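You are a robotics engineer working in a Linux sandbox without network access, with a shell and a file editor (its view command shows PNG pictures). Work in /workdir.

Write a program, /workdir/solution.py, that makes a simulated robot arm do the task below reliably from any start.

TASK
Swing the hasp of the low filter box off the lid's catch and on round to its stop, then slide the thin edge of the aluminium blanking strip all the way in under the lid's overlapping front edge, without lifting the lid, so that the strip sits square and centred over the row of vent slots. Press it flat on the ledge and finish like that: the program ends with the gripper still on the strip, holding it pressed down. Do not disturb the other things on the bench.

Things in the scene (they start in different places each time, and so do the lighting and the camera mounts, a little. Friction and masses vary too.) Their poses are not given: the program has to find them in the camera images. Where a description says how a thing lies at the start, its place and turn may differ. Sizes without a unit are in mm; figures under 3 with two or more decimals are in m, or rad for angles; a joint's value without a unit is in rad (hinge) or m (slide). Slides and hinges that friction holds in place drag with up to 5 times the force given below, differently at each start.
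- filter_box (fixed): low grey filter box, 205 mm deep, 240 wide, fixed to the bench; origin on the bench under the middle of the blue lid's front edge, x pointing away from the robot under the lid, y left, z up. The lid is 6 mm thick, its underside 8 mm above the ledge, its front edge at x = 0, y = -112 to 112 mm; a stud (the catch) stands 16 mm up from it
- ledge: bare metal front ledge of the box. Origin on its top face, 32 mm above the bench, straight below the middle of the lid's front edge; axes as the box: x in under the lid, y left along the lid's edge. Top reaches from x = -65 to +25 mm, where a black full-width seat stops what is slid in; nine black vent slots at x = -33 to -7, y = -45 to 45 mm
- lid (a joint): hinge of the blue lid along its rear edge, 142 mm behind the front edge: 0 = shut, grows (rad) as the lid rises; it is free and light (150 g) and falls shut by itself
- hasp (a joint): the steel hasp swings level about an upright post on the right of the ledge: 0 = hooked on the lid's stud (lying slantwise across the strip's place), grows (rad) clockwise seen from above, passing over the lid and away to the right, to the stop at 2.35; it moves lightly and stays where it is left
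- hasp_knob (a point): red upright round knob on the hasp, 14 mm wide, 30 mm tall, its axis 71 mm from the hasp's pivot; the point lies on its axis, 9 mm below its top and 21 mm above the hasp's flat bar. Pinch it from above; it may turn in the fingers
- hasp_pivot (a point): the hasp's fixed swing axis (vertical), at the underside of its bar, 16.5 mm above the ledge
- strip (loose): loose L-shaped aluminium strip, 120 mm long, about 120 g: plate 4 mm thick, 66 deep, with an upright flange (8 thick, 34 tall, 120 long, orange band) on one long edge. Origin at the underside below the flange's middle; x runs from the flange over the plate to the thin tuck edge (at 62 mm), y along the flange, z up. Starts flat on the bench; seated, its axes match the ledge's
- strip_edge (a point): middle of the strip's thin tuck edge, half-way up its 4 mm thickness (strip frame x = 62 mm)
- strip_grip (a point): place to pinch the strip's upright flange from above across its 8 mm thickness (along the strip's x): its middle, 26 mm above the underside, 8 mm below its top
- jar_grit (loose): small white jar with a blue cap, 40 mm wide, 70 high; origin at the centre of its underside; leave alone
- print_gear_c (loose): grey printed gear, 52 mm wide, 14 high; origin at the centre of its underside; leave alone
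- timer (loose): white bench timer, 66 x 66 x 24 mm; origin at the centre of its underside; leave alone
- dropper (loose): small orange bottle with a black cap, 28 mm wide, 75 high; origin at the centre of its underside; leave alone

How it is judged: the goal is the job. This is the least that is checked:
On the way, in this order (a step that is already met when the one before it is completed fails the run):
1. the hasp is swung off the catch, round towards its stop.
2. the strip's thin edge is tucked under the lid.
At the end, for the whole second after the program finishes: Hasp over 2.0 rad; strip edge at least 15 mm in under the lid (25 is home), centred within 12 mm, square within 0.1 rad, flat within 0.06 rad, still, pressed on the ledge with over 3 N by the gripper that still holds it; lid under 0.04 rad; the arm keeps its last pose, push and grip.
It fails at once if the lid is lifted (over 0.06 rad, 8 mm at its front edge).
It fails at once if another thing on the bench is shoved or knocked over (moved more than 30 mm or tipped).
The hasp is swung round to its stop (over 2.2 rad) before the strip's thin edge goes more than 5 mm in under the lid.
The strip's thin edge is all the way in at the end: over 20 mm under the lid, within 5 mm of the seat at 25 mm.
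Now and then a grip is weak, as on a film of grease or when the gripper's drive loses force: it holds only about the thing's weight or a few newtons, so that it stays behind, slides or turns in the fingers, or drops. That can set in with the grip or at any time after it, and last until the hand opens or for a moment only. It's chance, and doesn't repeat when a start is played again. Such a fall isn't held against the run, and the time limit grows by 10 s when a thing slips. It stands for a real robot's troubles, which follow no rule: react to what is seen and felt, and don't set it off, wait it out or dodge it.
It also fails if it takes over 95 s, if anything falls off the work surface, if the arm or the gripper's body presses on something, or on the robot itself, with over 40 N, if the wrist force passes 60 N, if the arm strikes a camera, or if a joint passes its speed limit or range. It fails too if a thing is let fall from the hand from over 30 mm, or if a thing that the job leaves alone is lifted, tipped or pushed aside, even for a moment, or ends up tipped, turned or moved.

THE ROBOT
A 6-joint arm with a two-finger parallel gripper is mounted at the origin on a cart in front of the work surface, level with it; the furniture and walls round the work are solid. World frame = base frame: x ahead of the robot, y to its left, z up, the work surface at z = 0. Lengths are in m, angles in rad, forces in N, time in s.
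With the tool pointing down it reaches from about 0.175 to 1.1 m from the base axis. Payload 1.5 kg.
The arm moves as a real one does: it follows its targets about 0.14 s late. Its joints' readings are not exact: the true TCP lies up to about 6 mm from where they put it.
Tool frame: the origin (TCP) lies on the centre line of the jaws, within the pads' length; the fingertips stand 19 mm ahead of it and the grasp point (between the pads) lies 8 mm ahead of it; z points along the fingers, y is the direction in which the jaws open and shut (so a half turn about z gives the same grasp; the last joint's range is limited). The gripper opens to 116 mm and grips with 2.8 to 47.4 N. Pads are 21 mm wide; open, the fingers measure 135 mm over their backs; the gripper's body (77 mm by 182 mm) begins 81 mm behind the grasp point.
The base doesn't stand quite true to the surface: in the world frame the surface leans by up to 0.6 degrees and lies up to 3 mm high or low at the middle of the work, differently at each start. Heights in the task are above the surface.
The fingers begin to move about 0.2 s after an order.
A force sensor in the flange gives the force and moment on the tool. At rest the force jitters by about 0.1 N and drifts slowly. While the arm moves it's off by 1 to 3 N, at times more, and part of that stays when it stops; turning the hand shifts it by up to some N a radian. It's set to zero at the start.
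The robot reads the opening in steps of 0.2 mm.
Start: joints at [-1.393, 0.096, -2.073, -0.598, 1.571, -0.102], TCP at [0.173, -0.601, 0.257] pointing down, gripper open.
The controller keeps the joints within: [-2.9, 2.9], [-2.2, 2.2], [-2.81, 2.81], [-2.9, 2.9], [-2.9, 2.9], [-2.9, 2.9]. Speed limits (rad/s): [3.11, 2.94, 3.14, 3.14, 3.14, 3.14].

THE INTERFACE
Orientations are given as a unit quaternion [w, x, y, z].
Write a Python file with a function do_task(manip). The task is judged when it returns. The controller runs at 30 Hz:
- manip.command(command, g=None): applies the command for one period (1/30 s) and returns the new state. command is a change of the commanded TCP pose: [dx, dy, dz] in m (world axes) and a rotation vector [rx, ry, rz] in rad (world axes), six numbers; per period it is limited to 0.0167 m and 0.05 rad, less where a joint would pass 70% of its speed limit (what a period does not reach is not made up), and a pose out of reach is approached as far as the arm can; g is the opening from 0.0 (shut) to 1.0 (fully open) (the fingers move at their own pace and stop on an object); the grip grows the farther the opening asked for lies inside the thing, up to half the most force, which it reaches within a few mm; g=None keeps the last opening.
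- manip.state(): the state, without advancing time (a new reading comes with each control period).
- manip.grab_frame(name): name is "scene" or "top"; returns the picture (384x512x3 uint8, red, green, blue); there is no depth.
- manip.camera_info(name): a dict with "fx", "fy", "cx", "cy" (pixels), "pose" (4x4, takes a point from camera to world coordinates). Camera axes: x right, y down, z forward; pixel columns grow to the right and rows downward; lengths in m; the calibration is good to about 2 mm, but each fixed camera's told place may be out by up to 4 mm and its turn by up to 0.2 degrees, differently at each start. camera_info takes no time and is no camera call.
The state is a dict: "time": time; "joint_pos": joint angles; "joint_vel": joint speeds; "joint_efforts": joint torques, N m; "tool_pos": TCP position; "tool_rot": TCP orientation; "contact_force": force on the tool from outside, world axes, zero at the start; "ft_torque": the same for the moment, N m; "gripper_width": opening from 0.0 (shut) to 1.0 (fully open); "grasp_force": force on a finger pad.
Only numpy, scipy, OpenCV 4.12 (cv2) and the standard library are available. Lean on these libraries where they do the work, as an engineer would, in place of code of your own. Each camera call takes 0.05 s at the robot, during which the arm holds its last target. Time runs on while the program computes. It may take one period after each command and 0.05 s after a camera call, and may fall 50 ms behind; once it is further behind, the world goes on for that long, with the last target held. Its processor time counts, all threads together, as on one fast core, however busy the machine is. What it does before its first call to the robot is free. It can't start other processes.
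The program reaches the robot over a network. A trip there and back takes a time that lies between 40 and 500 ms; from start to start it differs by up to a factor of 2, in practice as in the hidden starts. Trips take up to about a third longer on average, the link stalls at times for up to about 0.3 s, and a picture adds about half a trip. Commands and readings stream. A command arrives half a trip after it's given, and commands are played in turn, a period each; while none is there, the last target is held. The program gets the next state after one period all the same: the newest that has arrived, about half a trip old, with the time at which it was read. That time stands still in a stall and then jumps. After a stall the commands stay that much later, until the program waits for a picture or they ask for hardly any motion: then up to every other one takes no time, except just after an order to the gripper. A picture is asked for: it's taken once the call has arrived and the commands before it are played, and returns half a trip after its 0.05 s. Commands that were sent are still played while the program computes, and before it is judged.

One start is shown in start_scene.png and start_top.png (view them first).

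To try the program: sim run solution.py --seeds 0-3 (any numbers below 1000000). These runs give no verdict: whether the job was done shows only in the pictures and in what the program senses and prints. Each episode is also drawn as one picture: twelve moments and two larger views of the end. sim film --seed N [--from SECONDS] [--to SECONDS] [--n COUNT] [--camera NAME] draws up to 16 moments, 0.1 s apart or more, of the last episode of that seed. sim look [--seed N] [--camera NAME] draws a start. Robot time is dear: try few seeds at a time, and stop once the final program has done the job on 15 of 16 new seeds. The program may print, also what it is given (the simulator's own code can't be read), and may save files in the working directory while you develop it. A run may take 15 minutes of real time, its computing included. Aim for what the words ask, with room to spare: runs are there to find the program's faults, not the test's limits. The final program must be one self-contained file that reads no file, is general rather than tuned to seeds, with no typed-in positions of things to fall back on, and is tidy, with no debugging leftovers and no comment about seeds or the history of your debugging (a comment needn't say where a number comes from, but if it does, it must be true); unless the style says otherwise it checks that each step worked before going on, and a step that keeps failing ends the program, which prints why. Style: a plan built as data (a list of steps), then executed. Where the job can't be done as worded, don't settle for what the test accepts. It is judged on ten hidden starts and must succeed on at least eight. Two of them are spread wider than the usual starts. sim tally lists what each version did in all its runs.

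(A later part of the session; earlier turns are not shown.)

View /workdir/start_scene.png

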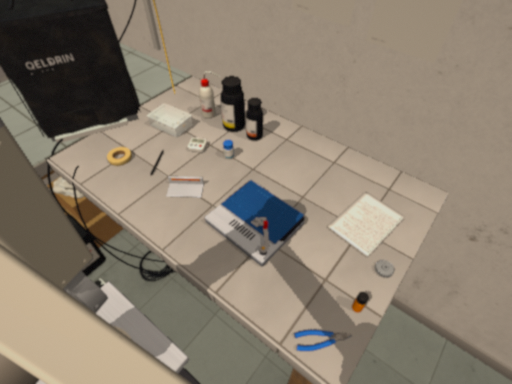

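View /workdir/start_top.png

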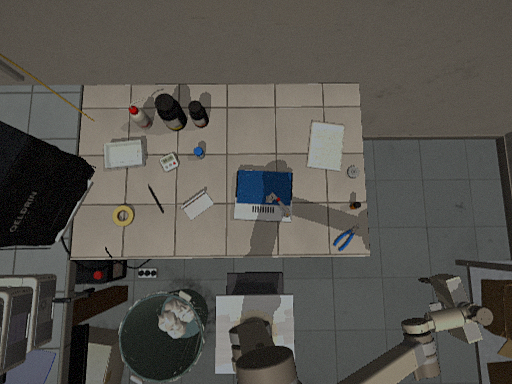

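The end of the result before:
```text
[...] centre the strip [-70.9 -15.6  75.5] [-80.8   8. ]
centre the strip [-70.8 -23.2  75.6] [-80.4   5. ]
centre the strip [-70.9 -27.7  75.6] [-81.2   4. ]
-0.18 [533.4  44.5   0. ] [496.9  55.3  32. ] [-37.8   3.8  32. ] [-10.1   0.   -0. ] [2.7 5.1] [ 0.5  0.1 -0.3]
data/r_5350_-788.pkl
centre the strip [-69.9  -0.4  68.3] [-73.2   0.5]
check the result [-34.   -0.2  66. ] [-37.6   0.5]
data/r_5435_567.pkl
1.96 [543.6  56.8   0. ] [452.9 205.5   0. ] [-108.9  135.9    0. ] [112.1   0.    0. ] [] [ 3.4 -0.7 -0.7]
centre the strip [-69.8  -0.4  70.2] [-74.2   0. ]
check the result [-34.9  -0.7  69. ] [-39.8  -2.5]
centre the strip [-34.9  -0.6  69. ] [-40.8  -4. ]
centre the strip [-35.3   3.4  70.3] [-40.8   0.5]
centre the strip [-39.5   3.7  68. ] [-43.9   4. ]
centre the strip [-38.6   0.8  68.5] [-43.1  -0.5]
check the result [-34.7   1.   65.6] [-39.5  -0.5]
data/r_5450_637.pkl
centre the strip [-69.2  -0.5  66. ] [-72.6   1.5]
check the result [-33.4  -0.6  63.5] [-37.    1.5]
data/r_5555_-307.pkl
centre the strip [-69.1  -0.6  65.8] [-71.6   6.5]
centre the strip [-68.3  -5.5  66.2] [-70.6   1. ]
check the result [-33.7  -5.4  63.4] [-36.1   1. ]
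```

```bash
cd /workdir; cat solution.py devtail.py > dev.py; sim run dev.py --seeds 20-23 | grep -v "leave the\|drawn"
```

```text
seed 20: ran (48.83 s, 0.83 s of it while the program computed)
  peaks (forces smoothed over 0.04 s; joint_speed as a share of its limit): {'wrist_N': 22.46, 'joint_speed': 0.31}
  printed:
    0.9 survey       [-296.8 -521.   256.7] F [-0.1  0.1  0. ] pk 0 w 115.9 g 0 box [463.  -75.8   0. ] 0.01 strip [483.2 163.1   0. ] 1.97 hasp 0.071 delay 0.52
    6.1 pinch the kn [ 19.4 -58.3  84. ] F [-2.4 -3.4  0.5] pk 8 w 13.8 g 10 
    12.8 swing the ha [ -40.  -169.1   84.1] F [ 13.    1.2 -18.7] pk 23 w 13.8 g 9 
    17.5 check the ha [ 23.1 238.  140.8] F [-3.5 -4.9  0.3] pk 7 w 38.0 g 0 hasp 2.369 off [0.8 0.  0. ]
    23.8 grip the str [ 23.9 238.5  34.6] F [-3.3 -5.7 -1.3] pk 11 w 7.9 g 24 
    28.4 carry the st [-66.8  -0.5  87.3] F [ 1.8  0.3 -1.2] pk 8 w 7.9 g 24 
    32.2 land the str [-65.9  -0.9  67. ] F [-2.3  1.5 15.6] pk 16 w 7.9 g 24 
    35.9 centre the s [-67.3   8.1  69.8] F [ 1.3 -0.2 -1.4] pk 16 w 7.9 g 24 held [[-70.4, -8.5], [-70.4, -0.5]]
    43.8 slide the st [-35.5   8.   69.9] F [ 1.2  0.2 -1.5] pk 7 w 7.9 g 24 
    46.4 press the st [-34.9   7.9  67.4] F [-0.5  0.5  6.4] pk 7 w 7.9 g 24 
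    done: the strip is 24.1 mm under the lid and -1.0 mm off centre, pressed with 8.0 N
    47.2 check the re [-34.9   7.9  67.4] F [-0.5  0.5  6.5] pk 7 w 7.9 g 24 held [[-37.9, -1.0]]
    data/r_4630_-757.pkl
seed 21: ran (56.58 s, 0.68 s of it while the program computed)
  peaks (forces smoothed over 0.04 s; joint_speed as a share of its limit): {'wrist_N': 27.83, 'joint_speed': 0.37}
  printed:
    0.9 survey       [-200.3 -644.6  256.7] F [ 0. -0. -0.] pk 0 w 115.9 g 0 box [474.5   3.5   0. ] -0.16 strip [479.7 219.6   0. ] 2.95 hasp 0.099 delay 0.53
    6.3 pinch the kn [ 20.  -60.6  84. ] F [-0.9  2.9  0.5] pk 3 w 13.8 g 9 
    14.4 swing the ha [ -42.7 -171.3   84.7] F [ 19.4 -16.  -13.3] pk 29 w 13.8 g 10 
    20.4 check the ha [-29.7 213.7 140.8] F [-1.3 -0.6  0.2] pk 2 w 38.0 g 0 hasp 2.350 off [-1.3  0.2  0. ]
    26.9 grip the str [-30.9 213.8  34.6] F [-2.1 -0.8 -1.2] pk 3 w 7.9 g 18 
    32.9 carry the st [-68.9  -0.4  87.3] F [ 0.3 -0.6 -1. ] pk 4 w 7.9 g 18 
    37.9 land the str [-69.   -0.5  61.2] F [-1.2 -0.2  6.7] pk 7 w 7.9 g 18 
    43.2 centre the s [-69.2 -13.   64.1] F [ 0.6 -0.3 -1.1] pk 7 w 7.9 g 18 held [[-71.6, 9.0], [-71.7, 3.5], [-71.5, 1.5]]
    51.0 slide the st [-38.  -13.1  64.2] F [ 0.  -0.4 -1.2] pk 7 w 7.9 g 18 
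    54.2 press the st [-37.2 -12.7  61.1] F [-5.3  0.9 12.9] pk 14 w 8.0 g 18 
    done: the strip is 22.5 mm under the lid and -2.0 mm off centre, pressed with 14.1 N
    55.0 check the re [-37.2 -12.7  61.1] F [-5.3  0.8 12.9] pk 14 w 8.0 g 18 held [[-39.5, -2.0]]
    data/r_4744_34.pkl
seed 22: ran (69.66 s, 1.72 s of it while the program computed)
  peaks (forces smoothed over 0.04 s; joint_speed as a share of its limit): {'wrist_N': 17.64, 'joint_speed': 0.37}
  printed:
    0.7 survey       [-344.8 -412.5  256.7] F [ 0.  -0.1  0. ] pk 0 w 115.9 g 0 box [ 492.3 -168.2    0. ] 0.06 strip [ 726. -169.    0.] 3.17 hasp 0.079 delay 0.44
    5.6 pinch the kn [ 21.2 -59.3  84. ] F [2.3 3.  1.2] pk 4 w 13.8 g 9 
    12.6 swing the ha [ -36.2 -169.6   83.3] F [15.9 -5.7 -3.8] pk 20 w 13.8 g 9 
    18.3 check the ha [233.2 -15.1 140.8] F [ 2.2  1.1 -0.1] pk 2 w 38.0 g 0 hasp 2.354 off [3.2 0.2 0. ]
    28.6 grip the str [236.6 -15.1  34.9] F [1.9 1.2 0.1] pk 3 w 0.5 g 0 
    28.6 s: 'grip the strip' failed: the jaws closed to 0.5 mm, not on the flange
    34.6 find the str [-344.2 -412.8  257.3] F [ 0.2 -0.3  0.8] pk 5 w 38.0 g 0 [233.3 -14.7   0. ] [-178.    0.    0.]
    48.4 grip the str [236.6 -14.9  34.8] F [2.3 1.4 0.1] pk 4 w 0.5 g 0 
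    48.4 s: 'grip the strip' failed: the jaws closed to 0.5 mm, not on the flange
    54.3 find the str [-344.4 -412.9  257.4] F [0.3 0.3 0.7] pk 4 w 38.0 g 0 [233.2 -14.7   0. ] [-177.7    0.     0. ]
    68.1 grip the str [236.5 -14.9  34.8] F [2.1 1.7 0.2] pk 5 w 0.5 g 0 
    68.1 s: 'grip the strip' failed: the jaws closed to 0.5 mm, not on the flange
    giving up: 'grip the strip' keeps failing
    data/r_4923_-1681.pkl
seed 23: ran (50.91 s, 0.78 s of it while the program computed)
  peaks (forces smoothed over 0.04 s; joint_speed as a share of its limit): {'wrist_N': 24.03, 'joint_speed': 0.37}
  printed:
    0.9 survey       [-261.3 -590.7  256.7] F [0.  0.1 0. ] pk 0 w 115.9 g 0 box [521.3 -56.6   0. ] -0.15 strip [625.4 175.5   0. ] 2.95 hasp 0.096 delay 0.52
    6.2 pinch the kn [ 20.1 -60.3  84. ] F [-5.5  6.   0.3] pk 8 w 13.8 g 9 
    13.8 swing the ha [ -40.7 -169.8   83.4] F [ 19.  -10.5 -12.2] pk 25 w 13.8 g 10 
    19.8 check the ha [ 67.3 244.9 140.8] F [-8.4  0.2  0.1] pk 9 w 38.0 g 0 hasp 2.363 off [ 0.5 -0.1 -0. ]
    26.1 grip the str [ 67.8 245.2  34.5] F [-8.8 -0.2  0.1] pk 10 w 7.9 g 24 
    32.0 carry the st [-67.3  -0.4  86.8] F [ 0.1 -2.  -1.2] pk 10 w 7.9 g 24 
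    36.2 land the str [-66.4  -0.6  66. ] F [-2.  -1.4 12. ] pk 13 w 7.9 g 24 
    38.2 centre the s [-67.7  -0.5  68.7] F [ 0.1 -1.9 -1.4] pk 12 w 7.9 g 24 held [[-71.0, -0.5]]
    45.4 slide the st [-36.2  -0.2  69.1] F [-0.  -1.9 -1.2] pk 8 w 7.9 g 24 
    48.5 press the st [-35.6  -0.7  66.3] F [-1.9 -1.2  8.4] pk 9 w 7.9 g 24 
    done: the strip is 23.3 mm under the lid and 0.0 mm off centre, pressed with 9.6 N
    49.3 check the re [-35.6  -0.7  66.3] F [-1.8 -1.1  8.4] pk 9 w 7.9 g 24 held [[-38.7, 0.0]]
    data/r_5213_-566.pkl
4 run
```

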